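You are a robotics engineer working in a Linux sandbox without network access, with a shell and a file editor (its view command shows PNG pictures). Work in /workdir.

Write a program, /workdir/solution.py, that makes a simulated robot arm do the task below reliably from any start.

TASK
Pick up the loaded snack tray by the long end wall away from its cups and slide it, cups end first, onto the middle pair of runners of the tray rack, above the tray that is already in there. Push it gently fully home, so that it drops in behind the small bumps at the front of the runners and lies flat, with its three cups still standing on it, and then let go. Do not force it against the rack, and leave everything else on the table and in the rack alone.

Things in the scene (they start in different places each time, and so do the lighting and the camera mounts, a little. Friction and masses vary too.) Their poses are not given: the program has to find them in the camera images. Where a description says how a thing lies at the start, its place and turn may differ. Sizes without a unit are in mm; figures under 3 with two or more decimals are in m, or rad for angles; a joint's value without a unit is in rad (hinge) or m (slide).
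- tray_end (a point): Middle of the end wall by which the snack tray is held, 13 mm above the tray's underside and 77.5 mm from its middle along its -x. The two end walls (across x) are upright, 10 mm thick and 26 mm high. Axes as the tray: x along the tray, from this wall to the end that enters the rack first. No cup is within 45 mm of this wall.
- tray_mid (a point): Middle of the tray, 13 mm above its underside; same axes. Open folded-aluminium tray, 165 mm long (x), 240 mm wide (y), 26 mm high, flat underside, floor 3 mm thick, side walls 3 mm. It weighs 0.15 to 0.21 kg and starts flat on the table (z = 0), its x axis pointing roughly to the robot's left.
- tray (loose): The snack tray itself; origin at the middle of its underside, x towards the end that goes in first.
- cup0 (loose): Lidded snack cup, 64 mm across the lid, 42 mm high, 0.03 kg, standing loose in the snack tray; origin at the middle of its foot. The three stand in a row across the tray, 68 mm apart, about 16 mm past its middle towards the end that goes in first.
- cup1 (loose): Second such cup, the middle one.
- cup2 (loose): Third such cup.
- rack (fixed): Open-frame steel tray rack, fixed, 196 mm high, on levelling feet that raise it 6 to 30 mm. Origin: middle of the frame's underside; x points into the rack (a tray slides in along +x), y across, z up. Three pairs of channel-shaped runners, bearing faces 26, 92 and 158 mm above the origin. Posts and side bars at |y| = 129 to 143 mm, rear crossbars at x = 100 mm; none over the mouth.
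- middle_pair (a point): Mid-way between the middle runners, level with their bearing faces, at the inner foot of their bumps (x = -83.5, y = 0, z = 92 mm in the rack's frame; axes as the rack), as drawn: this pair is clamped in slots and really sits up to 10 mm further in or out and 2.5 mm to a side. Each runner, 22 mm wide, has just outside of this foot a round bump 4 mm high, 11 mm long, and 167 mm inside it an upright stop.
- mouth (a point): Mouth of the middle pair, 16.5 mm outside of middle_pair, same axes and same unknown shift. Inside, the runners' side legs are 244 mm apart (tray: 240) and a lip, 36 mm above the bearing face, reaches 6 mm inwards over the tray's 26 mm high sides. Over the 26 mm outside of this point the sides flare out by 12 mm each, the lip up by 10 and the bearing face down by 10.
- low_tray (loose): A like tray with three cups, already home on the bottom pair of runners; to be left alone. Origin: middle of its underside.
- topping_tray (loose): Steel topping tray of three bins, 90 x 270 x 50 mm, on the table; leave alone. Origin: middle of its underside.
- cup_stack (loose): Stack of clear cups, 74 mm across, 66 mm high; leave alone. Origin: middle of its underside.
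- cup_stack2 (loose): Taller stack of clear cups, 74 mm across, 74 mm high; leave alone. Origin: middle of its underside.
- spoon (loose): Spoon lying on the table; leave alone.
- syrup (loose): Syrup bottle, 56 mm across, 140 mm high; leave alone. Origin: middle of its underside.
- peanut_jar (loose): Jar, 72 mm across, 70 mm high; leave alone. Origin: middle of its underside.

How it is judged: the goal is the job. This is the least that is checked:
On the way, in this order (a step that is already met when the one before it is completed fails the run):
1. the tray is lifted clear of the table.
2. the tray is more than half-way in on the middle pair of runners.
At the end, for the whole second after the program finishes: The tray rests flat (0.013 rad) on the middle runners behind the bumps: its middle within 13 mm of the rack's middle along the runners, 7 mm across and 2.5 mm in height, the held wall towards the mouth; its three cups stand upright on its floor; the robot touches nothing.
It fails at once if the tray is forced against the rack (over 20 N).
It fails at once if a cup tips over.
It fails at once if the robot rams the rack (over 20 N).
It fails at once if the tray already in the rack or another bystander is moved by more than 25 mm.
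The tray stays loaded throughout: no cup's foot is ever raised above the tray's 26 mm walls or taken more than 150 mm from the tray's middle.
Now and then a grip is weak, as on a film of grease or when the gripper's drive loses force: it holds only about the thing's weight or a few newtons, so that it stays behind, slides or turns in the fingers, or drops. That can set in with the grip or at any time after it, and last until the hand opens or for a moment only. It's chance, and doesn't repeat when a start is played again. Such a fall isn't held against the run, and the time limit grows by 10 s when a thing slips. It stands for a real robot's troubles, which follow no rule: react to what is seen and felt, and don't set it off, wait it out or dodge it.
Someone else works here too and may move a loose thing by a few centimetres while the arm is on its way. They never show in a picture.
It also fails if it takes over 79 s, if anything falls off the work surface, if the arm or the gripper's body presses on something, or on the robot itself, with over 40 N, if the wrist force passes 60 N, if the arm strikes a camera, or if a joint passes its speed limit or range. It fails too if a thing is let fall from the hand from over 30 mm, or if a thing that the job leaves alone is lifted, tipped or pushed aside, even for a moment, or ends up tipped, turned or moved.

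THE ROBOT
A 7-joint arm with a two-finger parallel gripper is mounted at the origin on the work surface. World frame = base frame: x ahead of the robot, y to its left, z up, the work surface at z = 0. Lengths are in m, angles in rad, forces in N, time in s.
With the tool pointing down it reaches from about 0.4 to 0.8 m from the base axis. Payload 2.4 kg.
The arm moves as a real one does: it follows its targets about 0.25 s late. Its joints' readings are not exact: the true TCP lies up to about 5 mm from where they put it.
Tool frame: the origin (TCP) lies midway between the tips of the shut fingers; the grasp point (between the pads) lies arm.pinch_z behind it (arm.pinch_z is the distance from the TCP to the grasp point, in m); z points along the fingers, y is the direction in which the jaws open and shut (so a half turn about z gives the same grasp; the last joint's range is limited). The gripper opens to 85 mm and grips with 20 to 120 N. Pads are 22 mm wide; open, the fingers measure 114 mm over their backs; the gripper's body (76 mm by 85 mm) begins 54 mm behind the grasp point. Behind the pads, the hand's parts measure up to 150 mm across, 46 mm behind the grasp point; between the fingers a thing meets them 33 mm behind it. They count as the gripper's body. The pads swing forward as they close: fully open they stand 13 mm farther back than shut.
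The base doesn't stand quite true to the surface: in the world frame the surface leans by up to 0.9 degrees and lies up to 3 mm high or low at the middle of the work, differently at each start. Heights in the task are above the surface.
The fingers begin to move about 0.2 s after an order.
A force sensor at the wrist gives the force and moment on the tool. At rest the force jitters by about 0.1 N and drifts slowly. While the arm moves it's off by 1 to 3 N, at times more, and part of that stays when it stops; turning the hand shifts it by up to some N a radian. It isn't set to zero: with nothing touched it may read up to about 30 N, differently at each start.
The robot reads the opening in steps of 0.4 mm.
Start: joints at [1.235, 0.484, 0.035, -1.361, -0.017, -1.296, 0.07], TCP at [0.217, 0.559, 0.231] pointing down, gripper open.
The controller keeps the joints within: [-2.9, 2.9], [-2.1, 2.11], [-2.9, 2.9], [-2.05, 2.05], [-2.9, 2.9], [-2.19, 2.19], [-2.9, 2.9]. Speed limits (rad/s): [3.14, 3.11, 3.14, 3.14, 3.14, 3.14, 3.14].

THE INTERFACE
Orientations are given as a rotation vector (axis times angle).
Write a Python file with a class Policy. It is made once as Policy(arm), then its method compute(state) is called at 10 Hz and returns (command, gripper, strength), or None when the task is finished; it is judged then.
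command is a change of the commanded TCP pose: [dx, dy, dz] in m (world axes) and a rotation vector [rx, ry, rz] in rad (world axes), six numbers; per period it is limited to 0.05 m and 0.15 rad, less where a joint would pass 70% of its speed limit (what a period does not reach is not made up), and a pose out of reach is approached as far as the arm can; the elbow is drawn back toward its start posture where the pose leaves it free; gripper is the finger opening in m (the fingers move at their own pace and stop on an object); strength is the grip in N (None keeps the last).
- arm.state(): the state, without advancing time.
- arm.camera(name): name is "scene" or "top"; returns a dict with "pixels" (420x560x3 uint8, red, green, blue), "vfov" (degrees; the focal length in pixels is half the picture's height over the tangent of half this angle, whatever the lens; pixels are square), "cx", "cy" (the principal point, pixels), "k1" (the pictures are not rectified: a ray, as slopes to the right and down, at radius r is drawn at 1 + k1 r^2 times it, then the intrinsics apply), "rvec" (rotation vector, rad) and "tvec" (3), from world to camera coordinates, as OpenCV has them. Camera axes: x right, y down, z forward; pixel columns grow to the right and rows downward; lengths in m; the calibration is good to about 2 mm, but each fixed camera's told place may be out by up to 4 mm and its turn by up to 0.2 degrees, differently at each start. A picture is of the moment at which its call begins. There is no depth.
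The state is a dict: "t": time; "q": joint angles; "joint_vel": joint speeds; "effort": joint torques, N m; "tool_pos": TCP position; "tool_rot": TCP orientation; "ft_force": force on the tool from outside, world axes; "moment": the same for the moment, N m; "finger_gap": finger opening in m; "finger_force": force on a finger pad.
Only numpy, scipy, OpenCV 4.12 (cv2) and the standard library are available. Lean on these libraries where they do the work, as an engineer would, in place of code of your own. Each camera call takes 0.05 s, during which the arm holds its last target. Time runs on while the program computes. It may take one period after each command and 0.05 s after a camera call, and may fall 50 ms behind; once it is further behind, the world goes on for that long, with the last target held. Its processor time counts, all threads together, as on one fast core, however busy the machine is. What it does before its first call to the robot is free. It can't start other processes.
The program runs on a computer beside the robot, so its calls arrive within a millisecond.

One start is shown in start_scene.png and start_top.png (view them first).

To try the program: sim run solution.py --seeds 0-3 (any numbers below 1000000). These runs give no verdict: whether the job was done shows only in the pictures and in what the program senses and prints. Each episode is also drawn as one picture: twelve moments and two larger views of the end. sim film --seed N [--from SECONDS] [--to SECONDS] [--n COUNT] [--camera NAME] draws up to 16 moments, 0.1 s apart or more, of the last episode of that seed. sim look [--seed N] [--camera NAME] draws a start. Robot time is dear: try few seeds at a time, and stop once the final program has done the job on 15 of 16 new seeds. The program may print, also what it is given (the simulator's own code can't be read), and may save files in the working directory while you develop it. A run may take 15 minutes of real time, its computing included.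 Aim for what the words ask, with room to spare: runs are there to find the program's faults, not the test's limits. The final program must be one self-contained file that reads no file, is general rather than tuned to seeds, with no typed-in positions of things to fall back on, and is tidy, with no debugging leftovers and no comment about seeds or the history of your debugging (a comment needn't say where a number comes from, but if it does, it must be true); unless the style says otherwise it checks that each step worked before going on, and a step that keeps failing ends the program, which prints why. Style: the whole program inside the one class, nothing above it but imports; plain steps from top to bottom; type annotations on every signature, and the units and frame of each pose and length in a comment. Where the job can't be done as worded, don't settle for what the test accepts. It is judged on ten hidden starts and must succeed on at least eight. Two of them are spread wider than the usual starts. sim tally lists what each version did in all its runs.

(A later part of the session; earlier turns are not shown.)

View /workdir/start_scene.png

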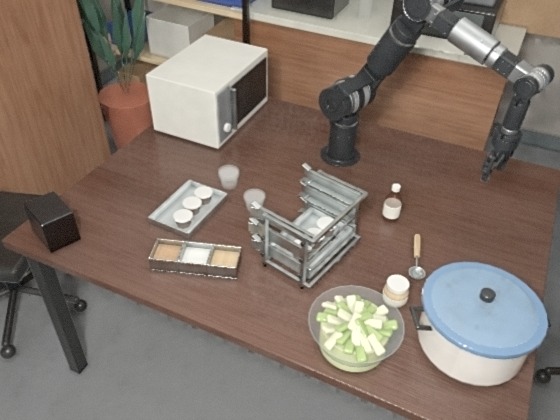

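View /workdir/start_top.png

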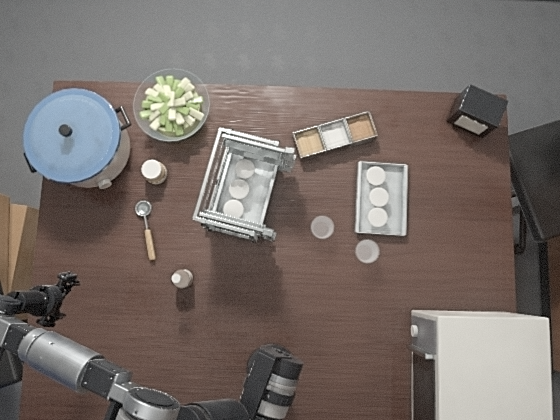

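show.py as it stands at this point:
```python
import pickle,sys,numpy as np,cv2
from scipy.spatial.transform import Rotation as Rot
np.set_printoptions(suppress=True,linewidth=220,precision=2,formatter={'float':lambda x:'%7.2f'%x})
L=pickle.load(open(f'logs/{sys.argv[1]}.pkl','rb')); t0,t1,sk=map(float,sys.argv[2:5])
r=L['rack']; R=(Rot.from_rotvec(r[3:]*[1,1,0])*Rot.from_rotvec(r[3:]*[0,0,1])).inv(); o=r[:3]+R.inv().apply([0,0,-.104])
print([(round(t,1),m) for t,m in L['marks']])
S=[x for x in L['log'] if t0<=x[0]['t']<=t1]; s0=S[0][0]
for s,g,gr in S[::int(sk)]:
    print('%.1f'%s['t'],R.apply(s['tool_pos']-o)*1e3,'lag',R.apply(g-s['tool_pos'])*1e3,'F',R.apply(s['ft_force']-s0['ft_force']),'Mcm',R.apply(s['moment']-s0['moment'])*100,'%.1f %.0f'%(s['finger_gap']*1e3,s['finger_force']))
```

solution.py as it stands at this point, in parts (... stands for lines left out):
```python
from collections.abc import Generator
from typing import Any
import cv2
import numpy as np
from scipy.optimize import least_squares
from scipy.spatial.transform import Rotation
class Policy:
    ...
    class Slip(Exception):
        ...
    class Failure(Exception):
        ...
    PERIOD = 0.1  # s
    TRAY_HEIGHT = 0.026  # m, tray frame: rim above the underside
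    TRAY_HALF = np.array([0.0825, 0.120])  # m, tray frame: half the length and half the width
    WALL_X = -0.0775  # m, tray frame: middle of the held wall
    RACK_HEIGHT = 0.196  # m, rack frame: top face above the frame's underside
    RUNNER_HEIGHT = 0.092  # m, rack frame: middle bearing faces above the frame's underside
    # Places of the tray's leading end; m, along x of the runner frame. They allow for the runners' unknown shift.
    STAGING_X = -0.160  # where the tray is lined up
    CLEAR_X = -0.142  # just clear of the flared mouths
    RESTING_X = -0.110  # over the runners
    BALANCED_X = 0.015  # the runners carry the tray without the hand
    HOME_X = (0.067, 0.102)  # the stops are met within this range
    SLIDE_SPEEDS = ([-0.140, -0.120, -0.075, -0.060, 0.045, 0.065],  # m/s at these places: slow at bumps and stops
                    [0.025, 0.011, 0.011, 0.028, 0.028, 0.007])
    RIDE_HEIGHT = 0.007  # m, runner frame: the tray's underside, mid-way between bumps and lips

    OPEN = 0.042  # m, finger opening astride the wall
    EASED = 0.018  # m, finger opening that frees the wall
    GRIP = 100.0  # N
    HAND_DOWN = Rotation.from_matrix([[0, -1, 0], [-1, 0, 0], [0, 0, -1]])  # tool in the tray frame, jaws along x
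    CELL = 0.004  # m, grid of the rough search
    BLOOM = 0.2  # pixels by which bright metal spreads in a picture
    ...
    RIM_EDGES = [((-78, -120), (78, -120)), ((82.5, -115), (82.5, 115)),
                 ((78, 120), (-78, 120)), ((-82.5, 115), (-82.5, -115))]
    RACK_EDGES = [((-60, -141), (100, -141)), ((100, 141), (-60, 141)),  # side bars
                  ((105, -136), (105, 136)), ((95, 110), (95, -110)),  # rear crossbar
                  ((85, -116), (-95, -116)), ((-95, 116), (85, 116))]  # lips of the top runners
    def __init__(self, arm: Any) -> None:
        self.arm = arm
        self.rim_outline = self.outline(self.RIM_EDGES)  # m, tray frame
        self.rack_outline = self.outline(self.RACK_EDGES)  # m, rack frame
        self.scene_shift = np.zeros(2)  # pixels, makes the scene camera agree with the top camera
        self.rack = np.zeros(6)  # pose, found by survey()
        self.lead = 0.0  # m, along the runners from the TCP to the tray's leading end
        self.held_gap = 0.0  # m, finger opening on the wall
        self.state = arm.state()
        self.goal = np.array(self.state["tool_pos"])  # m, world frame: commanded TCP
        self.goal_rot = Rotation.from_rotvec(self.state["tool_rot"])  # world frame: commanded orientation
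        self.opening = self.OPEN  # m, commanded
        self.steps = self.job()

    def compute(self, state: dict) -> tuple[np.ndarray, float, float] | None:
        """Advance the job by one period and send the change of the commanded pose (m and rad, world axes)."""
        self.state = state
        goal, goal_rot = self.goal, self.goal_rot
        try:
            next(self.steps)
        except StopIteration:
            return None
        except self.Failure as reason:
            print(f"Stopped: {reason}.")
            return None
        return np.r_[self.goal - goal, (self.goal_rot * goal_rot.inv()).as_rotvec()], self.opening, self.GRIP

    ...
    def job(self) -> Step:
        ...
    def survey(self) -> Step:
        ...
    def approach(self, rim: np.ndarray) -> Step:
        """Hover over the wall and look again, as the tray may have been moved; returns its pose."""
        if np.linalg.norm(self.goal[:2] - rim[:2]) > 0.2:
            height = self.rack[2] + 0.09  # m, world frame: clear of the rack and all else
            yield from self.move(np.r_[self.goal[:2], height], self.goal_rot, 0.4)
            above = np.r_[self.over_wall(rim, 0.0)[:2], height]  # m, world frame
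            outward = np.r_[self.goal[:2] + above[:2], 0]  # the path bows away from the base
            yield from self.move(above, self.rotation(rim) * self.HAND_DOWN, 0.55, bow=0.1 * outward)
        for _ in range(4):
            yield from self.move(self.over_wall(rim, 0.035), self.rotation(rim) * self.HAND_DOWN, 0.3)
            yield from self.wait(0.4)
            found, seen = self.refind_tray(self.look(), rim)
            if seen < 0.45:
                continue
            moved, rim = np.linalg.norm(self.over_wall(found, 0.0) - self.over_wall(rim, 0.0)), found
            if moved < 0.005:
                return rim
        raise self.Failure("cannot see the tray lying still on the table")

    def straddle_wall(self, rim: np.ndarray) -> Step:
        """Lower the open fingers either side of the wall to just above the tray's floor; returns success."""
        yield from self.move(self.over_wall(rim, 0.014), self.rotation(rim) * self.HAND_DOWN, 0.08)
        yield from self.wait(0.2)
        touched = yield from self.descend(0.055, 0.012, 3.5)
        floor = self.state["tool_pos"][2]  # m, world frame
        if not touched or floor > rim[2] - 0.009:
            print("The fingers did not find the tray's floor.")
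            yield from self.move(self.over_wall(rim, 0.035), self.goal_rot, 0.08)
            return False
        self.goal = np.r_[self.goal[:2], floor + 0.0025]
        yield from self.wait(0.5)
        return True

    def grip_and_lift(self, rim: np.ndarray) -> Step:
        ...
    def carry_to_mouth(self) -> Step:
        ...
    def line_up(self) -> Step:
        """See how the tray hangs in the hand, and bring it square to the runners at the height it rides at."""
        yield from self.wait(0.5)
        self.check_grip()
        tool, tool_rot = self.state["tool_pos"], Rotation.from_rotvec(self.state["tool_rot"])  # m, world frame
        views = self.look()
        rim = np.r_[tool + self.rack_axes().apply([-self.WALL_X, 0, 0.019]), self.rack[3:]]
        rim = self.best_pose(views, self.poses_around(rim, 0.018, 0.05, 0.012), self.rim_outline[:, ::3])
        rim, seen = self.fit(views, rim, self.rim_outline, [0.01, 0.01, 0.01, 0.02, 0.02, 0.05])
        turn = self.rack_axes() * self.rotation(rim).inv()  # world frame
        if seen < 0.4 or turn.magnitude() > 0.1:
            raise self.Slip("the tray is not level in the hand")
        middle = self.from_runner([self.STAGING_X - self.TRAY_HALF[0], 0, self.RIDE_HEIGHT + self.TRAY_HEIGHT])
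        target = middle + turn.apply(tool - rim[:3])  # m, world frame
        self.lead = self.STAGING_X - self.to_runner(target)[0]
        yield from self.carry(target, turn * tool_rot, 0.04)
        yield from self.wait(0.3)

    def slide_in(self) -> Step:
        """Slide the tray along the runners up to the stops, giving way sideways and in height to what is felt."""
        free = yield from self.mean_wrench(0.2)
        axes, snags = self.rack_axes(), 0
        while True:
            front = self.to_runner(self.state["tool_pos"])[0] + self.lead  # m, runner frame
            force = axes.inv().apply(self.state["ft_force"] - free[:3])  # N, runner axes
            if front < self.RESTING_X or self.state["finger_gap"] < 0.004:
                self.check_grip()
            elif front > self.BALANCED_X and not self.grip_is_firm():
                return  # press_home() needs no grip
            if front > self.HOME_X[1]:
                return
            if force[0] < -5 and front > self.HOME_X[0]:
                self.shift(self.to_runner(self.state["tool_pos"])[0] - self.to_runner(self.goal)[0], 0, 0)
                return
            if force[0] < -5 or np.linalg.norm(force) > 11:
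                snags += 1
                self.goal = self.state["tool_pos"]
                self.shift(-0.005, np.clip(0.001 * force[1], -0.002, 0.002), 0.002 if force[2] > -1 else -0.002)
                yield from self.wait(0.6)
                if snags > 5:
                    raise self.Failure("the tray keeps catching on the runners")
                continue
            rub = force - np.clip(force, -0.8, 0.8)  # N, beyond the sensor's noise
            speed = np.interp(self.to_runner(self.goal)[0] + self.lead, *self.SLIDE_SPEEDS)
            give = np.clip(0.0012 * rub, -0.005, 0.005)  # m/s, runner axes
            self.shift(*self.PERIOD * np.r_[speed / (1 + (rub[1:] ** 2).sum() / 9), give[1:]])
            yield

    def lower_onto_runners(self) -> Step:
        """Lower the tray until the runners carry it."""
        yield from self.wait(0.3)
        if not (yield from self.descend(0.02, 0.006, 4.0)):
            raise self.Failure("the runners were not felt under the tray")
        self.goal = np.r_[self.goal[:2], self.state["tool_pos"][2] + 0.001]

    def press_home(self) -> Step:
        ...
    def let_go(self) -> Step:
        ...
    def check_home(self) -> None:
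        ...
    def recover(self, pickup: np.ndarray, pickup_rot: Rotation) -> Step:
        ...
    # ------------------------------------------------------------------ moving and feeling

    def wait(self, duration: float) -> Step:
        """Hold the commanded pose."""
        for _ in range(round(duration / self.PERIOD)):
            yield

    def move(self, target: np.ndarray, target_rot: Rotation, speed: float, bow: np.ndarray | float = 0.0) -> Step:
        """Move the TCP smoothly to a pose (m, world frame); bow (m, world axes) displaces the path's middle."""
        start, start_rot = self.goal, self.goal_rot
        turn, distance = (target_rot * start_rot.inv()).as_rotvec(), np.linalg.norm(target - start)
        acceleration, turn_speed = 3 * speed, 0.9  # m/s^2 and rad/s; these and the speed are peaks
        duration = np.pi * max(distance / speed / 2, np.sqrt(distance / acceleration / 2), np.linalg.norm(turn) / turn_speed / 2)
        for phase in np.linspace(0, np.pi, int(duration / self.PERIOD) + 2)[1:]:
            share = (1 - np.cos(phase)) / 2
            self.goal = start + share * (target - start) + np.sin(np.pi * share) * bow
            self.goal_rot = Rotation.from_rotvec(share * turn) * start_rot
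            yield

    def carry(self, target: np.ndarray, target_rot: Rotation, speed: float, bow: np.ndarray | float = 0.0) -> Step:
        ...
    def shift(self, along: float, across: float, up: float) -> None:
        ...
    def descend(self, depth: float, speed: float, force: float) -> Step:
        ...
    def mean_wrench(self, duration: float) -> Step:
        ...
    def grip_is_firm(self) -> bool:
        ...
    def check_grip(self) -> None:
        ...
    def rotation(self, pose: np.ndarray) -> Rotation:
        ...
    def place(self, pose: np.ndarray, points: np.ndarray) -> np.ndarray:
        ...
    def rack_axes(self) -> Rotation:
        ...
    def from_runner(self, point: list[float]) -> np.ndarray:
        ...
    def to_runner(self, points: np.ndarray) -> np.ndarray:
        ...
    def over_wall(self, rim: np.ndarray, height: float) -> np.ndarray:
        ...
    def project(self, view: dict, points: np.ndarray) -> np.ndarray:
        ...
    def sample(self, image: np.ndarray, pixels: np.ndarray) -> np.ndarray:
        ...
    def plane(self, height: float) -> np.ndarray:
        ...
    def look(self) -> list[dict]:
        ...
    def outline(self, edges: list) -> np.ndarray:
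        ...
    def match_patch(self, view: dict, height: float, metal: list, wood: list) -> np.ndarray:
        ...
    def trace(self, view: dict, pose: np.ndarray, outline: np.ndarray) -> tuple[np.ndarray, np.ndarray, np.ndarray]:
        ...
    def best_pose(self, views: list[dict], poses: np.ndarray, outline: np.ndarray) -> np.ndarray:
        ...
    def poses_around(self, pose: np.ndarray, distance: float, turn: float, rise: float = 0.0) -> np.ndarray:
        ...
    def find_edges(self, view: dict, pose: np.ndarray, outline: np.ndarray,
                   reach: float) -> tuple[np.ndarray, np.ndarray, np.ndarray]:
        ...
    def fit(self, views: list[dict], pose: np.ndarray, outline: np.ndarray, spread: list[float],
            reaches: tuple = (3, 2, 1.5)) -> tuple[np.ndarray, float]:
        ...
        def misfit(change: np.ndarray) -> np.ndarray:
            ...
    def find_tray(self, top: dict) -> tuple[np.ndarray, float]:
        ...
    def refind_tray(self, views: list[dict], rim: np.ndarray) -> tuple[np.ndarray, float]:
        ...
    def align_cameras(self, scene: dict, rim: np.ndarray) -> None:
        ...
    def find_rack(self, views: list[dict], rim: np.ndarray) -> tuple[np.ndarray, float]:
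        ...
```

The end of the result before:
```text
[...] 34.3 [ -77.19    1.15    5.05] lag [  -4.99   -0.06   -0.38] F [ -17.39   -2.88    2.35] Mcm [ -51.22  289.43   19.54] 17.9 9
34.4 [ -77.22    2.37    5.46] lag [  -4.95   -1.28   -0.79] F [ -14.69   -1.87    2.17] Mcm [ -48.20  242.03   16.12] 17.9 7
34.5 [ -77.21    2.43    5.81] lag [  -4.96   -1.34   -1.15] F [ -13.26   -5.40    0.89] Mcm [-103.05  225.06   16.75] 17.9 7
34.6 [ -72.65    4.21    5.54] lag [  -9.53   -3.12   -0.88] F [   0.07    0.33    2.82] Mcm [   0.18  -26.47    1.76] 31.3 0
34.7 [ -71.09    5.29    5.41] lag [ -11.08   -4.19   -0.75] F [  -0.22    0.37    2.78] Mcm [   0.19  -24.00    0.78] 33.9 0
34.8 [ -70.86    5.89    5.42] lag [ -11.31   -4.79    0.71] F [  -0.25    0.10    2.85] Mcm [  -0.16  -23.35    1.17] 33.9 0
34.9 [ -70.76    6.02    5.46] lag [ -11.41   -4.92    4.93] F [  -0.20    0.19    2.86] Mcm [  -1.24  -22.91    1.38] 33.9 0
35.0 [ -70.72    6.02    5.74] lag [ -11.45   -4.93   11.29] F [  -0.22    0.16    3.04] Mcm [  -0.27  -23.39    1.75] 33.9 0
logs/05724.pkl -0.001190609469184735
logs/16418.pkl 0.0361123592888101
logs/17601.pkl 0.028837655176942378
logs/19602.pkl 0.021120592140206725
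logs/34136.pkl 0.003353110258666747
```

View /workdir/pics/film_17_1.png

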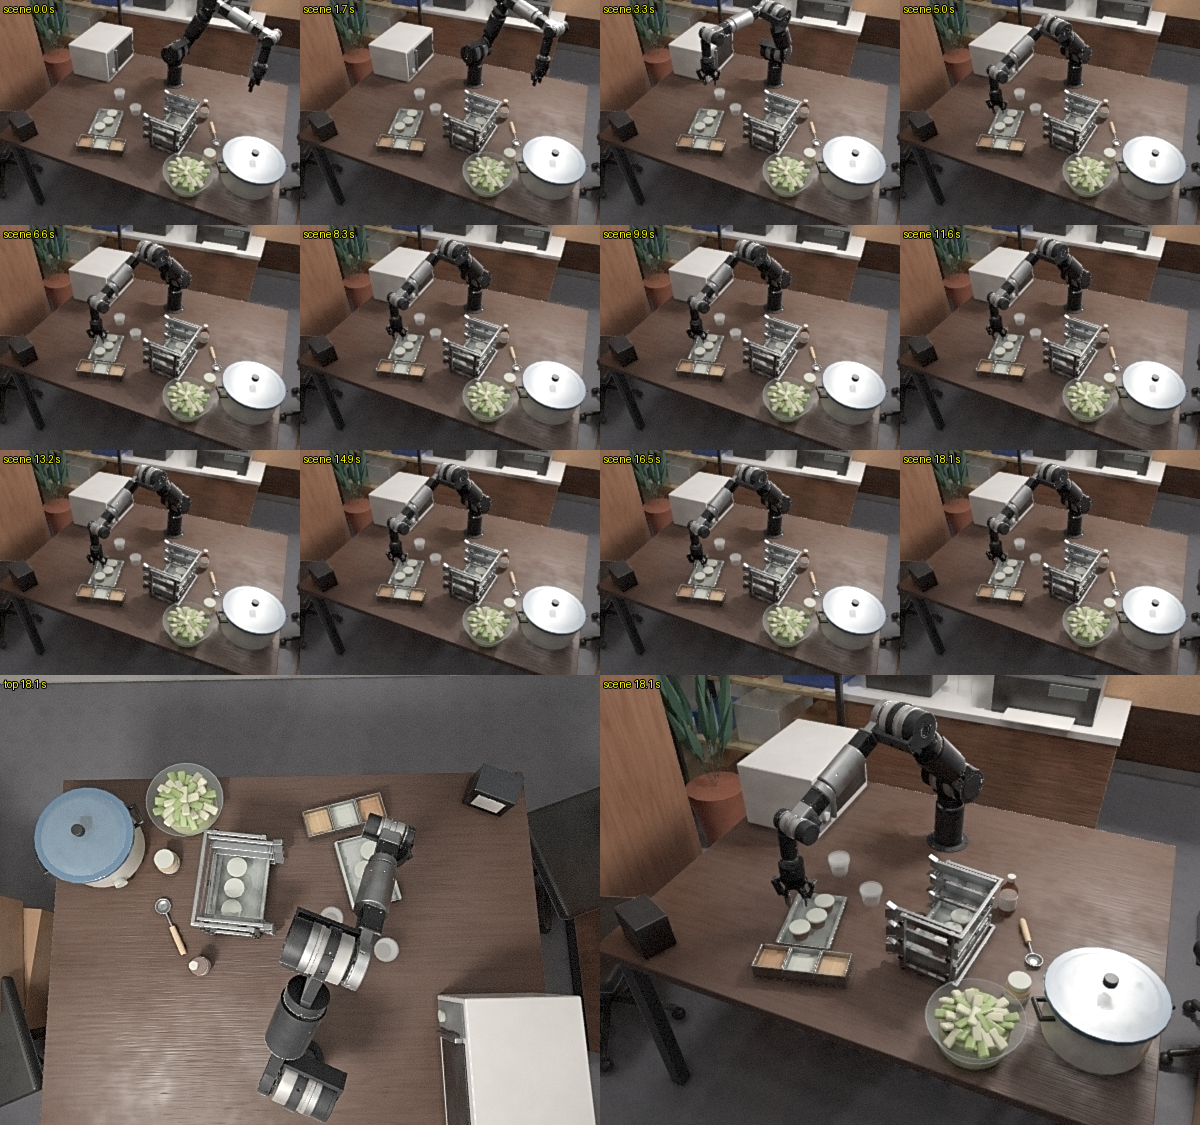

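```bash
cd /workdir; cat > ed.py <<'E'
def edit(*pairs):
    s=open('solution.py').read()
    for a,b in pairs:
        assert s.count(a)==1,(s.count(a),a)
        s=s.replace(a,b)
    open('solution.py','w').write(s)
    open('dev.py','w').write(s+open('wrap.txt').read())
E
python3 - <<'E'
from ed import edit
edit(('''        self.opening = self.OPEN  # m, commanded
''','''        self.sent, self.sent_rot = self.goal, self.goal_rot  # the same, as the controller has it
        self.opening = self.OPEN  # m, commanded
'''),
('''        goal, goal_rot = self.goal, self.goal_rot
        try''','''        try'''),
('''        return np.r_[self.goal - goal, (self.goal_rot * goal_rot.inv()).as_rotvec()], self.opening, self.GRIP
''','''        change = np.r_[self.goal - self.sent, (self.goal_rot * self.sent_rot.inv()).as_rotvec()]
        self.sent, self.sent_rot = self.goal, self.goal_rot
        return change, self.opening, self.GRIP
'''),
('self.HAND_DOWN, 0.55, bow','self.HAND_DOWN, 0.42, bow'),
('''self.HAND_DOWN, 0.3)
            yield from self.wait(0.4)
''','''self.HAND_DOWN, 0.3)
            yield from self.arrive()
'''),
('''        yield from self.wait(0.5)
        self.check_grip()
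''','''        yield from self.arrive()
        self.check_grip()
'''),
('''    def move(self''','''    def arrive(self) -> Step:
        """Let the arm come to rest in free space; make up for any part of the path the controller dropped."""
        for _ in range(3):
            yield from self.wait(0.6)
            tool, tool_rot = self.state["tool_pos"], Rotation.from_rotvec(self.state["tool_rot"])  # m, world frame
            if np.linalg.norm(self.goal - tool) < 0.003 and (self.goal_rot * tool_rot.inv()).magnitude() < 0.015:
                return
            target, target_rot = self.goal, self.goal_rot
            self.goal, self.goal_rot = self.sent, self.sent_rot = tool, tool_rot
            yield from self.move(target, target_rot, 0.05)
        raise self.Failure("the arm does not reach its target")

    def move(self'''),
('''        touched = yield from self.descend(0.055, 0.012, 3.5)
''','''        touched = (yield from self.descend(0.022, 0.013, 3.0)) or (yield from self.descend(0.032, 0.007, 3.0))
'''),
('''                self.shift(self.to_runner(self.state["tool_pos"])[0] - self.to_runner(self.goal)[0], 0, 0)
''','''                self.shift(front - self.lead - self.to_runner(self.goal)[0] - 0.001, 0, 0)
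'''),
('''self.descend(0.02, 0.006, 4.0)''','''self.descend(0.02, 0.004, 4.0)'''),
('[0.025, 0.011, 0.011, 0.028, 0.028, 0.007]','[0.025, 0.010, 0.010, 0.025, 0.025, 0.006]'),
)
E
rm logs/*; sim run dev.py --seeds 1-4
```

```text
seed 1: ran (46.93 s, 0.23 s of it while the program computed)
  peaks (forces smoothed over 0.04 s; joint_speed as a share of its limit): {'wrist_N': 11.26, 'joint_speed': 0.23}
  printed:
    tag 16418
       fit t6.3 [-401.7 -114.8 -103.5] [-0.69 -0.03 20.63] 0.85 tcp-> [ 72.5  26.9 -35.4]
    12.5 straddle_wall tcp [-474.1 -142.3 -100.5] front -474.1 F [-0.7 -0.5 -0.5] [ 0.6  2.6 10.3]
    18.1 carry_to_mouth tcp [-327.4   -5.3   15. ] front -327.4 F [-0.7 -0.7 -0.9] [1.2 0.6 0.8]
       fit t18.7 [-234.9    3.9    7.8] [1.16 0.04 0.02] 0.79 tcp-> [85.6  4.  19.2]
    37.1 slide_in tcp [-81.3  -4.4  14.5] front 86.7 F [-5.4 -0.9 -0.3] [0.9 0.3 1.2]
    39.6 lower_onto_runners tcp [-82.6  -4.7   7. ] front 85.5 F [ 0.  -0.1 -1.4] [7.6 1.2 5.7]
    42.4 press_home tcp [-77.5  -4.6   8.7] front 90.5 F [-6.3 -2.5 -6.6] [0.1 0.1 0.1]
       fit t45.5 [ 2.5  0.1 -0. ] [ 0.   -0.   -0.28] 1.0 tcp-> [ 304.5    4.3 -102.9]
    The tray is home.
    45.5 let_go tcp [-302.    -4.2  128.9] front -134.0 F [-1.2 -0.5 -0.8] [0.6 0.9 0.5]
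seed 2: ran (46.8 s, 0.2 s of it while the program computed)
  peaks (forces smoothed over 0.04 s; joint_speed as a share of its limit): {'wrist_N': 11.75, 'joint_speed': 0.26}
  printed:
    tag 19602
       fit t6.6 [-417.6  112.2 -110.6] [0.4  0.82 6.46] 0.82 tcp-> [ 76.5   8.7 -36. ]
    13.2 straddle_wall tcp [-494.9  103.6 -109.5] front -494.9 F [-0.4 -0.4 -0.3] [ 2.1  1.5 11.3]
    18.9 carry_to_mouth tcp [-328.3    3.5   14.8] front -328.3 F [-1.  -0.9 -0.6] [0.8 0.2 0.7]
       fit t19.5 [-239.3    1.7   12.9] [-0.15  0.12  0.27] 0.73 tcp-> [81.1  1.6 24.2]
    37.0 slide_in tcp [-82.3  -1.1   9.5] front 81.2 F [-6.6 -0.8 -0.4] [0.4 0.6 0.9]
    39.4 lower_onto_runners tcp [-83.9  -1.3   2.4] front 79.6 F [ 0.  -0.6 -1.2] [8.  0.7 4.5]
    42.3 press_home tcp [-78.4  -1.1   4.2] front 85.1 F [-5.8 -2.2 -7.3] [0.7 0.  0. ]
       fit t45.4 [-5.2 -0.1 -0. ] [-0.    0.    0.04] 1.0 tcp-> [296.5   1.2 -98.6]
    The tray is home.
    45.4 let_go tcp [-301.8   -1.3  124.6] front -138.2 F [-1.2 -0.3 -0.8] [1.1 1.2 0.2]
seed 3: ran (44.83 s, 0.23 s of it while the program computed)
  peaks (forces smoothed over 0.04 s; joint_speed as a share of its limit): {'wrist_N': 13.92, 'joint_speed': 0.24}
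  printed:
    tag 05724
       fit t6.2 [-354.6   52.2 -104. ] [ 0.66 -0.34 12.07] 0.78 tcp-> [ 76.1  16.5 -34.5]
    12.7 straddle_wall tcp [-430.2   36.4 -103.6] front -430.2 F [-0.8 -0.6 -1.2] [ 1.5  2.1 12.6]
    17.4 carry_to_mouth tcp [-335.7    2.3   14.8] front -335.7 F [-0.7 -1.3 -0.3] [0.5 0.1 1.4]
       fit t18.0 [-244.1    0.1   12.2] [-0.6   0.01 -0.06] 0.72 tcp-> [76.9 -0.3 23.5]
    34.9 slide_in tcp [-81.4  -0.8  10.2] front 78.0 F [-6.2 -2.  -0.8] [0.3 0.8 0.4]
    37.5 lower_onto_runners tcp [-82.7  -1.    2.1] front 76.7 F [ 0.  -0.2 -0.6] [7.1 0.8 4.5]
    40.3 press_home tcp [-77.7  -0.8   3.9] front 81.7 F [-5.6 -0.8 -5.2] [1.3 0.3 0. ]
       fit t43.4 [-7.9 -0.1 -0. ] [0.   0.   0.07] 0.98 tcp-> [293.6   0.5 -98.4]
    The tray is home.
    43.4 let_go tcp [-301.4   -0.6  124.4] front -142.1 F [-1.  -0.5 -1. ] [1.3 0.8 0.8]
seed 4: ran (46.94 s, 0.24 s of it while the program computed)
  peaks (forces smoothed over 0.04 s; joint_speed as a share of its limit): {'wrist_N': 11.95, 'joint_speed': 0.24}
  printed:
    tag 17601
       fit t6.2 [-332.8  -20.4 -113.3] [-0.79 -0.13 22.13] 0.83 tcp-> [ 71.7  28.4 -35.5]
    11.8 straddle_wall tcp [-404.1  -49.8 -105.5] front -404.1 F [-0.2 -0.3 -0.5] [ 2.   3.3 11.1]
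    16.3 carry_to_mouth tcp [-337.7   -6.7   15.3] front -337.7 F [-1.  -0.4 -0.6] [0.4 0.6 1. ]
       fit t16.9 [-243.1    0.8    4.8] [ 0.97 -0.14 -0.2 ] 0.78 tcp-> [77.1  0.7 15.8]
    36.5 slide_in tcp [-64.3  -1.3  18.4] front 95.4 F [-6.3 -0.5 -0.6] [0.2 0.9 0.9]
    39.6 lower_onto_runners tcp [-64.9  -1.7   8.7] front 94.8 F [ 0.  -0.8 -1.7] [7.5 1.1 6.3]
    42.4 press_home tcp [-60.5  -1.4  10.7] front 99.2 F [-6.6 -2.8 -8.3] [0.8 0.  0. ]
       fit t45.5 [10.   0.1 -0. ] [0.   0.   0.19] 1.0 tcp-> [ 294.4    1.4 -105.6]
    The tray is home.
    45.5 let_go tcp [-284.4   -1.2  131.6] front -124.7 F [-0.9 -0.3 -1. ] [0.6 1.3 0.5]
seed 1 drawn, picture: /workdir/pics/film_21_1.png
seed 2 drawn, picture: /workdir/pics/film_21_2.png
seed 3 drawn, picture: /workdir/pics/film_21_3.png
seed 4 drawn, picture: /workdir/pics/film_21_4.png
4 run
```

```bash
cd /workdir; python3 show.py 17601 35.8 44 1 | cut -c1-150; python3 show.py 16418 36.5 40.5 1
```

View /workdir/pics/film_21_4.png

```text
[(0.0, 'approach'), (6.2, 'straddle_wall'), (11.8, 'grip_and_lift'), (14.1, 'carry_to_mouth'), (16.3, 'line_up'), (17.7, 'slide_in'), (36.5, 'lower_on
35.8 [ -66.96   -1.37   18.39] lag [   1.88    0.14   -0.98] F [   0.00    0.00    0.00] Mcm [   0.00    0.00    0.00] 7.8 99
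35.9 [ -66.37   -1.38   18.39] lag [   1.89    0.15   -0.98] F [  -0.12   -0.27    0.06] Mcm [   0.90   -1.26    5.17] 7.8 99
36.0 [ -65.80   -1.36   18.38] lag [   1.92    0.13   -0.97] F [   0.10   -0.55   -0.07] Mcm [  -0.10   -2.41    4.73] 7.8 99
36.1 [ -65.21   -1.38   18.38] lag [   1.93    0.15   -0.97] F [   0.21   -0.25    0.10] Mcm [  -0.78   -1.82    0.44] 7.8 99
36.2 [ -64.65   -1.37   18.39] lag [   1.97    0.14   -0.97] F [   0.23   -0.67   -0.10] Mcm [   0.22   -2.13    4.84] 7.8 99
36.3 [ -64.33   -1.31   18.39] lag [   2.25    0.08   -0.97] F [  -1.96   -0.40    0.31] Mcm [  -2.21   33.20    1.14] 7.8 99
36.4 [ -64.31   -1.32   18.43] lag [   2.83    0.09   -1.01] F [  -3.52   -0.19    0.64] Mcm [   2.37   60.04    0.22] 7.8 99
36.5 [ -64.26   -1.30   18.42] lag [  -1.00    0.07   -1.01] F [  -5.94   -0.10    0.91] Mcm [   4.11   98.06    2.43] 7.8 99
36.6 [ -64.24   -1.31   18.45] lag [  -1.01    0.08   -1.04] F [  -7.31    0.01    1.29] Mcm [   4.61  121.76    3.44] 7.8 99
36.7 [ -64.24   -1.32   18.45] lag [  -1.02    0.09   -1.04] F [  -7.18   -0.07    1.11] Mcm [   3.31  118.44   -0.78] 7.8 99
36.8 [ -64.29   -1.33   18.43] lag [  -0.97    0.09   -1.42] F [  -4.65    0.34    0.72] Mcm [   9.43   80.43   -8.65] 7.8 99
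36.9 [ -64.32   -1.33   18.42] lag [  -0.93    0.09   -1.81] F [  -3.80    0.13    0.70] Mcm [   7.39   64.75  -13.92] 7.8 99
37.0 [ -64.28   -1.35   18.38] lag [  -0.97    0.11   -2.17] F [  -4.12    0.33    0.26] Mcm [  11.67   76.06  -10.72] 7.8 99
37.1 [ -64.30   -1.56   18.25] lag [  -0.95    0.31   -2.44] F [  -4.15    0.02    0.22] Mcm [  12.76   72.38   -8.79] 7.8 99
37.2 [ -64.30   -1.64   17.94] lag [  -0.94    0.39   -2.53] F [  -4.00   -0.17    0.27] Mcm [   6.16   66.94   -7.63] 7.8 99
37.3 [ -64.31   -1.68   17.71] lag [  -0.93    0.42   -2.70] F [  -3.78   -0.37    0.56] Mcm [   2.16   62.01   -7.56] 7.8 99
37.4 [ -64.31   -1.68   17.48] lag [  -0.93    0.41   -2.87] F [  -3.76   -0.56    0.50] Mcm [  -0.83   61.65   -8.09] 7.8 99
37.5 [ -64.32   -1.64   17.02] lag [  -0.92    0.37   -2.81] F [  -3.60   -0.68    0.67] Mcm [  -3.95   61.19   -9.48] 7.8 99
37.6 [ -64.36   -1.57   16.40] lag [  -0.88    0.30   -2.59] F [  -2.93   -0.77    0.47] Mcm [  -4.15   48.82   -4.45] 7.8 99
37.7 [ -64.36   -1.50   15.82] lag [  -0.87    0.22   -2.41] F [  -2.16   -0.60    0.39] Mcm [  -3.27   36.94   -2.45] 7.8 99
37.8 [ -64.39   -1.46   15.32] lag [  -0.85    0.17   -2.31] F [  -1.83   -0.56    0.09] Mcm [  -2.13   27.89   -2.57] 7.8 99
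37.9 [ -64.39   -1.44   14.88] lag [  -0.84    0.15   -2.27] F [  -1.30   -0.44   -0.15] Mcm [  -2.09   17.90   -2.87] 7.8 99
38.0 [ -64.42   -1.45   14.46] lag [  -0.81    0.15   -2.25] F [  -0.64   -0.32   -0.25] Mcm [  -1.96    9.24   -3.32] 7.8 99
38.1 [ -64.48   -1.46   14.06] lag [  -0.75    0.16   -2.25] F [  -0.40   -0.41    0.03] Mcm [  -1.70    4.43   -0.83] 7.8 99
38.2 [ -64.60   -1.44   13.66] lag [  -0.63    0.13   -2.25] F [  -0.27   -0.38   -0.11] Mcm [  -1.24    0.38    3.79] 7.8 99
38.3 [ -64.71   -1.45   13.28] lag [  -0.52    0.14   -2.27] F [  -0.14   -0.64    0.01] Mcm [  -0.31    0.01    4.64] 7.8 99
38.4 [ -64.82   -1.46   12.88] lag [  -0.40    0.15   -2.27] F [  -0.20   -0.77    0.01] Mcm [  -1.11    0.24    4.29] 7.8 99
38.5 [ -64.93   -1.47   12.50] lag [  -0.30    0.15   -2.28] F [  -0.11   -0.63   -0.08] Mcm [  -1.08   -0.55    4.42] 7.8 99
38.6 [ -64.98   -1.48   12.10] lag [  -0.24    0.16   -2.28] F [  -0.14   -0.75    0.10] Mcm [   0.38   -0.97    3.40] 7.8 99
38.7 [ -65.02   -1.49   11.70] lag [  -0.19    0.16   -2.29] F [   0.06   -0.51   -0.11] Mcm [  -1.21   -0.24    3.75] 7.8 99
38.8 [ -64.89   -1.46   11.31] lag [  -0.33    0.12   -2.30] F [   0.09   -0.31   -0.27] Mcm [  -0.31   -2.59    3.95] 7.8 99
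38.9 [ -64.79   -1.44   10.90] lag [  -0.42    0.10   -2.29] F [  -0.18   -0.35   -0.43] Mcm [   0.28   -2.03    5.56] 7.8 98
39.0 [ -64.77   -1.45   10.52] lag [  -0.44    0.10   -2.31] F [  -0.01   -0.28    0.34] Mcm [   2.93   -8.26    3.12] 7.8 99
39.1 [ -64.78   -1.51   10.23] lag [  -0.43    0.16   -2.41] F [   0.16   -0.41    1.02] Mcm [   4.90  -15.48    4.96] 7.8 99
39.2 [ -64.79   -1.56    9.89] lag [  -0.41    0.20   -2.47] F [   0.07   -0.16    1.45] Mcm [   7.87  -22.07    5.84] 7.8 99
39.3 [ -64.81   -1.61    9.54] lag [  -0.40    0.25   -2.53] F [  -0.08   -0.14    2.06] Mcm [  10.21  -31.56    6.04] 7.8 99
39.4 [ -64.81   -1.64    9.17] lag [  -0.39    0.27   -2.56] F [  -0.25   -0.04    2.92] Mcm [  12.40  -39.90    6.54] 7.8 99
39.5 [ -64.84   -1.66    8.80] lag [  -0.36    0.29   -2.58] F [  -0.31    0.26    3.64] Mcm [  14.92  -48.90    6.98] 7.8 99
39.6 [ -64.86   -1.68    8.68] lag [  -0.36    0.35    0.99] F [  -0.29    1.07    7.58] Mcm [  33.86  -49.98    6.94] 7.8 100
39.7 [ -64.85   -1.77    8.64] lag [  -0.36    0.44    1.03] F [  -0.37    1.91   10.38] Mcm [  46.38  -50.38    8.79] 7.8 100
39.8 [ -64.84   -1.78    8.66] lag [  -0.38    0.45    1.01] F [  -0.32    1.72   10.06] Mcm [  44.45  -49.57    6.96] 7.8 100
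39.9 [ -64.84   -1.68    8.53] lag [  -0.38    0.35    1.14] F [   0.41   -0.29    2.12] Mcm [  -1.52  -22.81    2.88] 17.9 0
40.0 [ -65.06   -1.03    8.55] lag [  -0.16   -0.30    1.12] F [   0.26   -0.16    2.57] Mcm [  -1.13  -21.25    3.09] 17.9 0
40.1 [ -65.14   -0.73    8.83] lag [  -0.08   -0.60    0.84] F [   0.20   -0.27    2.42] Mcm [  -2.07  -21.23    3.08] 17.9 0
40.2 [ -65.14   -0.77    9.38] lag [  -0.08   -0.56    0.29] F [   0.09   -0.43    2.39] Mcm [  -1.80  -20.54    3.35] 17.9 0
40.3 [ -65.03   -1.15    9.98] lag [  -0.19   -0.18   -0.31] F [  -0.12   -0.40    2.63] Mcm [  -1.64  -20.78    3.34] 17.9 0
40.4 [ -64.96   -1.31   10.32] lag [  -0.25   -0.02   -0.65] F [  -0.11   -0.40    2.58] Mcm [  -1.48  -20.75    3.68] 17.9 0
40.5 [ -64.94   -1.38   10.45] lag [   0.14    0.05   -0.78] F [  -0.23   -0.29    2.46] Mcm [  -2.29  -20.14    4.21] 17.9 0
40.6 [ -64.92   -1.43   10.53] lag [   0.54    0.10   -0.86] F [  -0.11   -0.38    2.58] Mcm [  -1.97  -20.80    3.48] 17.9 0
40.7 [ -64.88   -1.47   10.58] lag [   0.92    0.14   -0.91] F [  -0.34   -0.34    2.43] Mcm [  -1.72  -19.23    3.22] 17.9 0
40.8 [ -64.57   -1.50   10.67] lag [   1.03    0.17   -1.00] F [  -0.16   -0.41    2.56] Mcm [  -2.42  -19.95    3.85] 17.9 0
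40.9 [ -64.21   -1.51   10.77] lag [   1.09    0.18   -1.10] F [  -0.09   -0.60    2.56] Mcm [  -2.92  -19.32    4.13] 17.9 0
41.0 [ -63.82   -1.53   10.85] lag [   1.12    0.20   -1.18] F [  -0.07   -0.50    2.54] Mcm [  -2.67  -19.93    3.44] 17.9 0
41.1 [ -63.43   -1.55   10.95] lag [   1.16    0.22   -1.28] F [   0.02   -0.23    2.29] Mcm [  -2.29  -20.81    4.19] 17.9 0
41.2 [ -63.06   -1.59   11.07] lag [   1.20    0.26   -1.40] F [  -0.32   -0.59    2.62] Mcm [  -1.82  -19.93    3.20] 17.9 0
41.3 [ -62.68   -1.60   11.17] lag [   1.24    0.27   -1.50] F [  -0.06   -0.48    2.40] Mcm [  -2.25  -20.53    3.49] 17.9 0
41.4 [ -62.30   -1.64   11.28] lag [   1.29    0.31   -1.61] F [  -0.28   -0.43    2.12] Mcm [  -2.68  -18.98    4.24] 17.9 0
41.5 [ -61.93   -1.64   11.30] lag [   1.33    0.31   -1.63] F [  -0.19   -0.55    2.46] Mcm [  -2.69  -19.94    4.46] 17.9 0
41.6 [ -61.58   -1.59   11.07] lag [   1.40    0.26   -1.40] F [  -0.15   -0.47    2.41] Mcm [  -2.63  -20.10    4.81] 17.9 0
41.7 [ -61.21   -1.53   10.86] lag [   1.45    0.20   -1.19] F [  -0.08   -0.57    2.46] Mcm [  -2.84  -19.40    4.02] 17.9 0
41.8 [ -60.83   -1.52   10.75] lag [   1.50    0.19   -1.08] F [  -0.21   -0.86    2.36] Mcm [  -3.26  -19.50    3.32] 17.9 0
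41.9 [ -60.64   -1.42   10.71] lag [   1.72    0.09   -1.04] F [  -1.64   -0.36    3.05] Mcm [   1.37    1.74    3.02] 17.9 1
42.0 [ -60.49   -1.38   10.72] lag [   1.99    0.05   -1.05] F [  -3.28   -0.07    3.53] Mcm [   3.77   33.43    2.69] 17.9 1
42.1 [ -60.45   -1.39   10.73] lag [   2.37    0.06   -1.06] F [  -4.46    0.10    4.20] Mcm [   8.30   57.72    1.53] 17.9 2
42.2 [ -60.41   -1.40   10.73] lag [  -5.04    0.00    0.00] F [  -6.31    0.19    4.49] Mcm [  10.76   86.63    1.06] 17.9 3
42.3 [ -60.41   -1.39   10.71] lag [  -5.04   -0.01    0.02] F [  -6.98    0.25    4.63] Mcm [  11.01  100.71    1.25] 17.9 3
42.4 [ -60.53   -1.43   10.71] lag [  -4.91    0.03    0.02] F [  -2.81    1.28    3.88] Mcm [  26.30   26.75    1.39] 17.9 1
42.5 [ -60.81   -1.54   10.66] lag [  -4.63    0.14    0.07] F [   0.20   -0.76    2.50] Mcm [  -2.12  -21.10    3.90] 17.9 0
42.6 [ -61.90   -1.81   11.17] lag [  -3.55    0.42   -0.43] F [  -0.50   -0.70    2.97] Mcm [  -2.25  -19.65    3.65] 17.9 0
42.7 [ -62.83   -1.64   11.39] lag [  -2.62    0.24   -0.65] F [  -0.10   -0.74    2.83] Mcm [  -2.38  -19.64    3.46] 31.3 0
42.8 [ -63.43   -1.54   11.50] lag [  -2.01    0.14   -0.77] F [   0.09   -0.87    2.65] Mcm [  -2.13  -20.33    4.01] 33.9 0
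42.9 [ -63.78   -1.52   11.58] lag [  -1.66    0.12    0.62] F [  -0.03   -0.82    2.61] Mcm [  -2.58  -20.78    3.95] 33.9 0
43.0 [ -64.01   -1.49   11.61] lag [  -1.44    0.09    4.85] F [   0.10   -0.81    2.53] Mcm [  -3.67  -20.05    4.79] 33.9 0
43.1 [ -64.39   -1.59   11.87] lag [  -1.05    0.19   11.23] F [   0.04   -0.69    2.35] Mcm [  -3.15  -20.12    3.37] 33.9 0
43.2 [ -64.93   -1.04   12.89] lag [  -0.52   -0.36   18.58] F [  -0.02   -0.38    1.80] Mcm [  -2.93  -20.69    3.18] 33.9 0
43.3 [ -65.23   -0.47   16.17] lag [  -0.22   -0.93   24.56] F [  -0.05   -0.23    1.57] Mcm [  -1.33  -21.41    3.15] 33.9 0
43.4 [ -65.19   -1.02   22.37] lag [  -0.25   -0.37   27.63] F [  -0.10   -0.17    2.49] Mcm [  -1.51  -20.50    2.60] 33.9 0
43.5 [ -65.29   -1.39   30.17] lag [  -0.15   -0.00   28.20] F [  -0.44   -0.87    2.28] Mcm [  -3.10  -20.09    3.86] 33.9 0
43.6 [ -65.49   -1.58   38.83] lag [   0.05    0.18   26.17] F [   0.25   -0.06    2.39] Mcm [  -1.13  -22.00    3.42] 33.9 0
43.7 [ -65.74   -1.72   47.69] lag [   0.30    0.32   21.57] F [   0.10   -0.96    2.31] Mcm [  -1.07  -20.95    3.75] 33.9 0
43.8 [ -65.60   -1.76   55.86] lag [   0.16    0.37   14.87] F [  -0.18   -1.02    2.02] Mcm [  -2.35  -20.30    4.02] 33.9 0
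43.9 [ -65.27   -1.78   62.60] lag [  -3.92    0.38    9.15] F [   0.29   -0.75    2.28] Mcm [  -3.07  -22.00    4.88] 33.9 0
[(0.0, 'approach'), (6.3, 'straddle_wall'), (12.5, 'grip_and_lift'), (14.8, 'carry_to_mouth'), (18.1, 'line_up'), (19.8, 'slide_in'), (37.1, 'lower_onto_runners'), (39.6, 'press_home'), (42.4, 'let_go'), (45.5, None)]
36.5 [ -83.95   -4.45   14.52] lag [   2.11    0.11   -0.66] F [   0.00    0.00    0.00] Mcm [   0.00    0.00    0.00] 7.8 98
36.6 [ -83.37   -4.45   14.51] lag [   2.13    0.12   -0.66] F [   0.12   -0.14   -0.10] Mcm [  -1.52   -2.25    2.49] 7.8 98
36.7 [ -82.78   -4.44   14.50] lag [   2.15    0.10   -0.65] F [   0.11   -0.15    0.20] Mcm [  -1.80   -0.41   -2.20] 7.8 98
36.8 [ -82.21   -4.45   14.52] lag [   2.17    0.11   -0.66] F [  -0.08   -0.20   -0.15] Mcm [  -1.64   -1.59    2.94] 7.8 98
36.9 [ -81.64   -4.45   14.51] lag [   2.21    0.12   -0.66] F [  -0.29   -0.23    0.11] Mcm [  -1.33   -0.29   -1.02] 7.8 98
37.0 [ -81.36   -4.38   14.51] lag [   2.52    0.04   -0.63] F [  -3.42   -0.80    0.78] Mcm [ -11.55   56.32    3.23] 7.8 98
37.1 [ -81.34   -4.39   14.49] lag [  -1.00    0.05   -0.61] F [  -5.40   -0.56    0.82] Mcm [ -10.56   89.68    3.92] 7.8 98
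37.2 [ -81.32   -4.37   14.48] lag [  -1.02    0.03   -0.60] F [  -7.17   -0.65    1.30] Mcm [ -13.16  119.39    4.21] 7.8 98
37.3 [ -81.35   -4.38   14.49] lag [  -0.99    0.04   -0.60] F [  -5.49   -0.49    0.90] Mcm [  -9.03   90.98    0.24] 7.8 98
37.4 [ -81.38   -4.40   14.49] lag [  -0.96    0.05   -1.01] F [  -3.95   -0.33    0.60] Mcm [  -6.12   68.94   -6.47] 7.8 98
37.5 [ -81.37   -4.38   14.49] lag [  -0.97    0.03   -1.40] F [  -3.70   -0.58    0.37] Mcm [ -10.41   67.16   -9.48] 7.8 98
37.6 [ -81.38   -4.43   14.42] lag [  -0.95    0.08   -1.74] F [  -3.31    0.10    0.46] Mcm [   6.14   58.16   -6.70] 7.8 98
37.7 [ -81.39   -4.52   14.16] lag [  -0.94    0.16   -1.87] F [  -2.56   -0.07    0.47] Mcm [   2.87   41.58   -4.01] 7.8 98
37.8 [ -81.41   -4.54   13.91] lag [  -0.92    0.18   -2.02] F [  -1.89   -0.22    0.58] Mcm [   1.20   30.12   -3.41] 7.8 98
37.9 [ -81.45   -4.56   13.72] lag [  -0.88    0.19   -2.24] F [  -1.03   -0.10    0.33] Mcm [   0.84   19.64   -1.75] 7.8 98
38.0 [ -81.44   -4.55   13.53] lag [  -0.90    0.18   -2.44] F [  -0.58   -0.08    0.14] Mcm [   2.05   10.13   -2.07] 7.8 98
38.1 [ -81.49   -4.55   13.32] lag [  -0.84    0.17   -2.63] F [  -0.00    0.10    0.26] Mcm [   3.00    3.49   -1.57] 7.8 98
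38.2 [ -81.61   -4.56   12.77] lag [  -0.72    0.18   -2.49] F [   0.34   -0.56   -0.14] Mcm [  -0.13   -0.61    1.27] 7.8 98
38.3 [ -81.76   -4.53   12.16] lag [  -0.57    0.14   -2.28] F [  -0.05   -0.63   -0.05] Mcm [  -1.10   -0.36    1.49] 7.8 98
38.4 [ -81.94   -4.49   11.62] lag [  -0.39    0.10   -2.13] F [  -0.02   -0.75   -0.05] Mcm [  -1.30   -1.34    1.93] 7.8 98
38.5 [ -82.04   -4.47   11.14] lag [  -0.29    0.07   -2.06] F [   0.07   -0.58    0.15] Mcm [  -0.74   -1.10    1.77] 7.8 98
38.6 [ -82.13   -4.47   10.72] lag [  -0.20    0.06   -2.03] F [   0.27   -0.61   -0.04] Mcm [  -1.12   -1.15    1.40] 7.8 98
38.7 [ -82.32   -4.52   10.31] lag [  -0.00    0.11   -2.02] F [   0.32   -0.45    0.25] Mcm [  -1.68   -0.79    1.40] 7.8 98
38.8 [ -82.39   -4.55    9.90] lag [   0.07    0.14   -2.01] F [   0.46   -0.75    0.21] Mcm [  -2.23   -1.14    3.80] 7.8 98
38.9 [ -82.44   -4.56    9.50] lag [   0.12    0.15   -2.01] F [   0.19   -0.62    0.05] Mcm [  -1.25   -0.65    1.92] 7.8 98
39.0 [ -82.49   -4.57    9.10] lag [   0.17    0.15   -2.02] F [   0.28   -0.29    0.28] Mcm [  -1.02   -0.50   -0.32] 7.8 98
39.1 [ -82.45   -4.56    8.70] lag [   0.13    0.13   -2.01] F [   0.32   -0.57    0.86] Mcm [   4.02   -6.91    1.58] 7.8 98
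39.2 [ -82.44   -4.59    8.36] lag [   0.12    0.16   -2.07] F [   0.40   -0.43    1.38] Mcm [   8.70  -13.91    2.45] 7.8 98
39.3 [ -82.48   -4.62    8.00] lag [   0.16    0.18   -2.11] F [   0.48   -0.22    1.57] Mcm [  14.83  -19.81    3.18] 7.8 98
39.4 [ -82.49   -4.64    7.62] lag [   0.18    0.20   -2.13] F [   0.20   -0.11    1.98] Mcm [  20.19  -27.07    3.04] 7.8 99
39.5 [ -82.52   -4.65    7.23] lag [   0.21    0.21   -2.15] F [   0.27   -0.09    2.63] Mcm [  26.74  -33.57    3.81] 7.8 99
39.6 [ -82.56   -4.67    6.97] lag [   0.24    0.26    1.00] F [   0.33    0.58    7.01] Mcm [  44.68  -38.16    2.69] 7.8 99
39.7 [ -82.58   -4.68    6.93] lag [   0.25    0.27    1.04] F [   0.51    1.97    9.30] Mcm [  69.67  -41.59    4.46] 7.8 100
39.8 [ -82.57   -4.69    6.94] lag [   0.25    0.28    1.03] F [   0.63    2.03    9.40] Mcm [  70.64  -45.59    5.68] 7.8 100
39.9 [ -82.66   -4.72    6.86] lag [   0.33    0.31    1.11] F [   0.13   -0.22    2.97] Mcm [  -3.00  -20.45    1.25] 17.9 0
40.0 [ -82.81   -4.47    6.88] lag [   0.49    0.06    1.09] F [   0.18   -0.17    2.78] Mcm [  -1.83  -21.86    1.12] 17.9 0
40.1 [ -82.81   -4.09    7.11] lag [   0.49   -0.32    0.85] F [   0.36   -0.09    2.79] Mcm [  -2.56  -21.44    1.76] 17.9 0
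40.2 [ -82.68   -3.93    7.53] lag [   0.36   -0.48    0.44] F [   0.48   -0.08    2.85] Mcm [  -2.66  -22.27    0.42] 17.9 0
40.3 [ -82.51   -4.11    7.98] lag [   0.19   -0.30   -0.01] F [   0.45   -0.01    2.67] Mcm [  -2.40  -21.42    1.19] 17.9 0
40.4 [ -82.36   -4.34    8.32] lag [   0.03   -0.07   -0.36] F [   0.46   -0.06    2.88] Mcm [  -2.15  -20.89    0.76] 17.9 0
```

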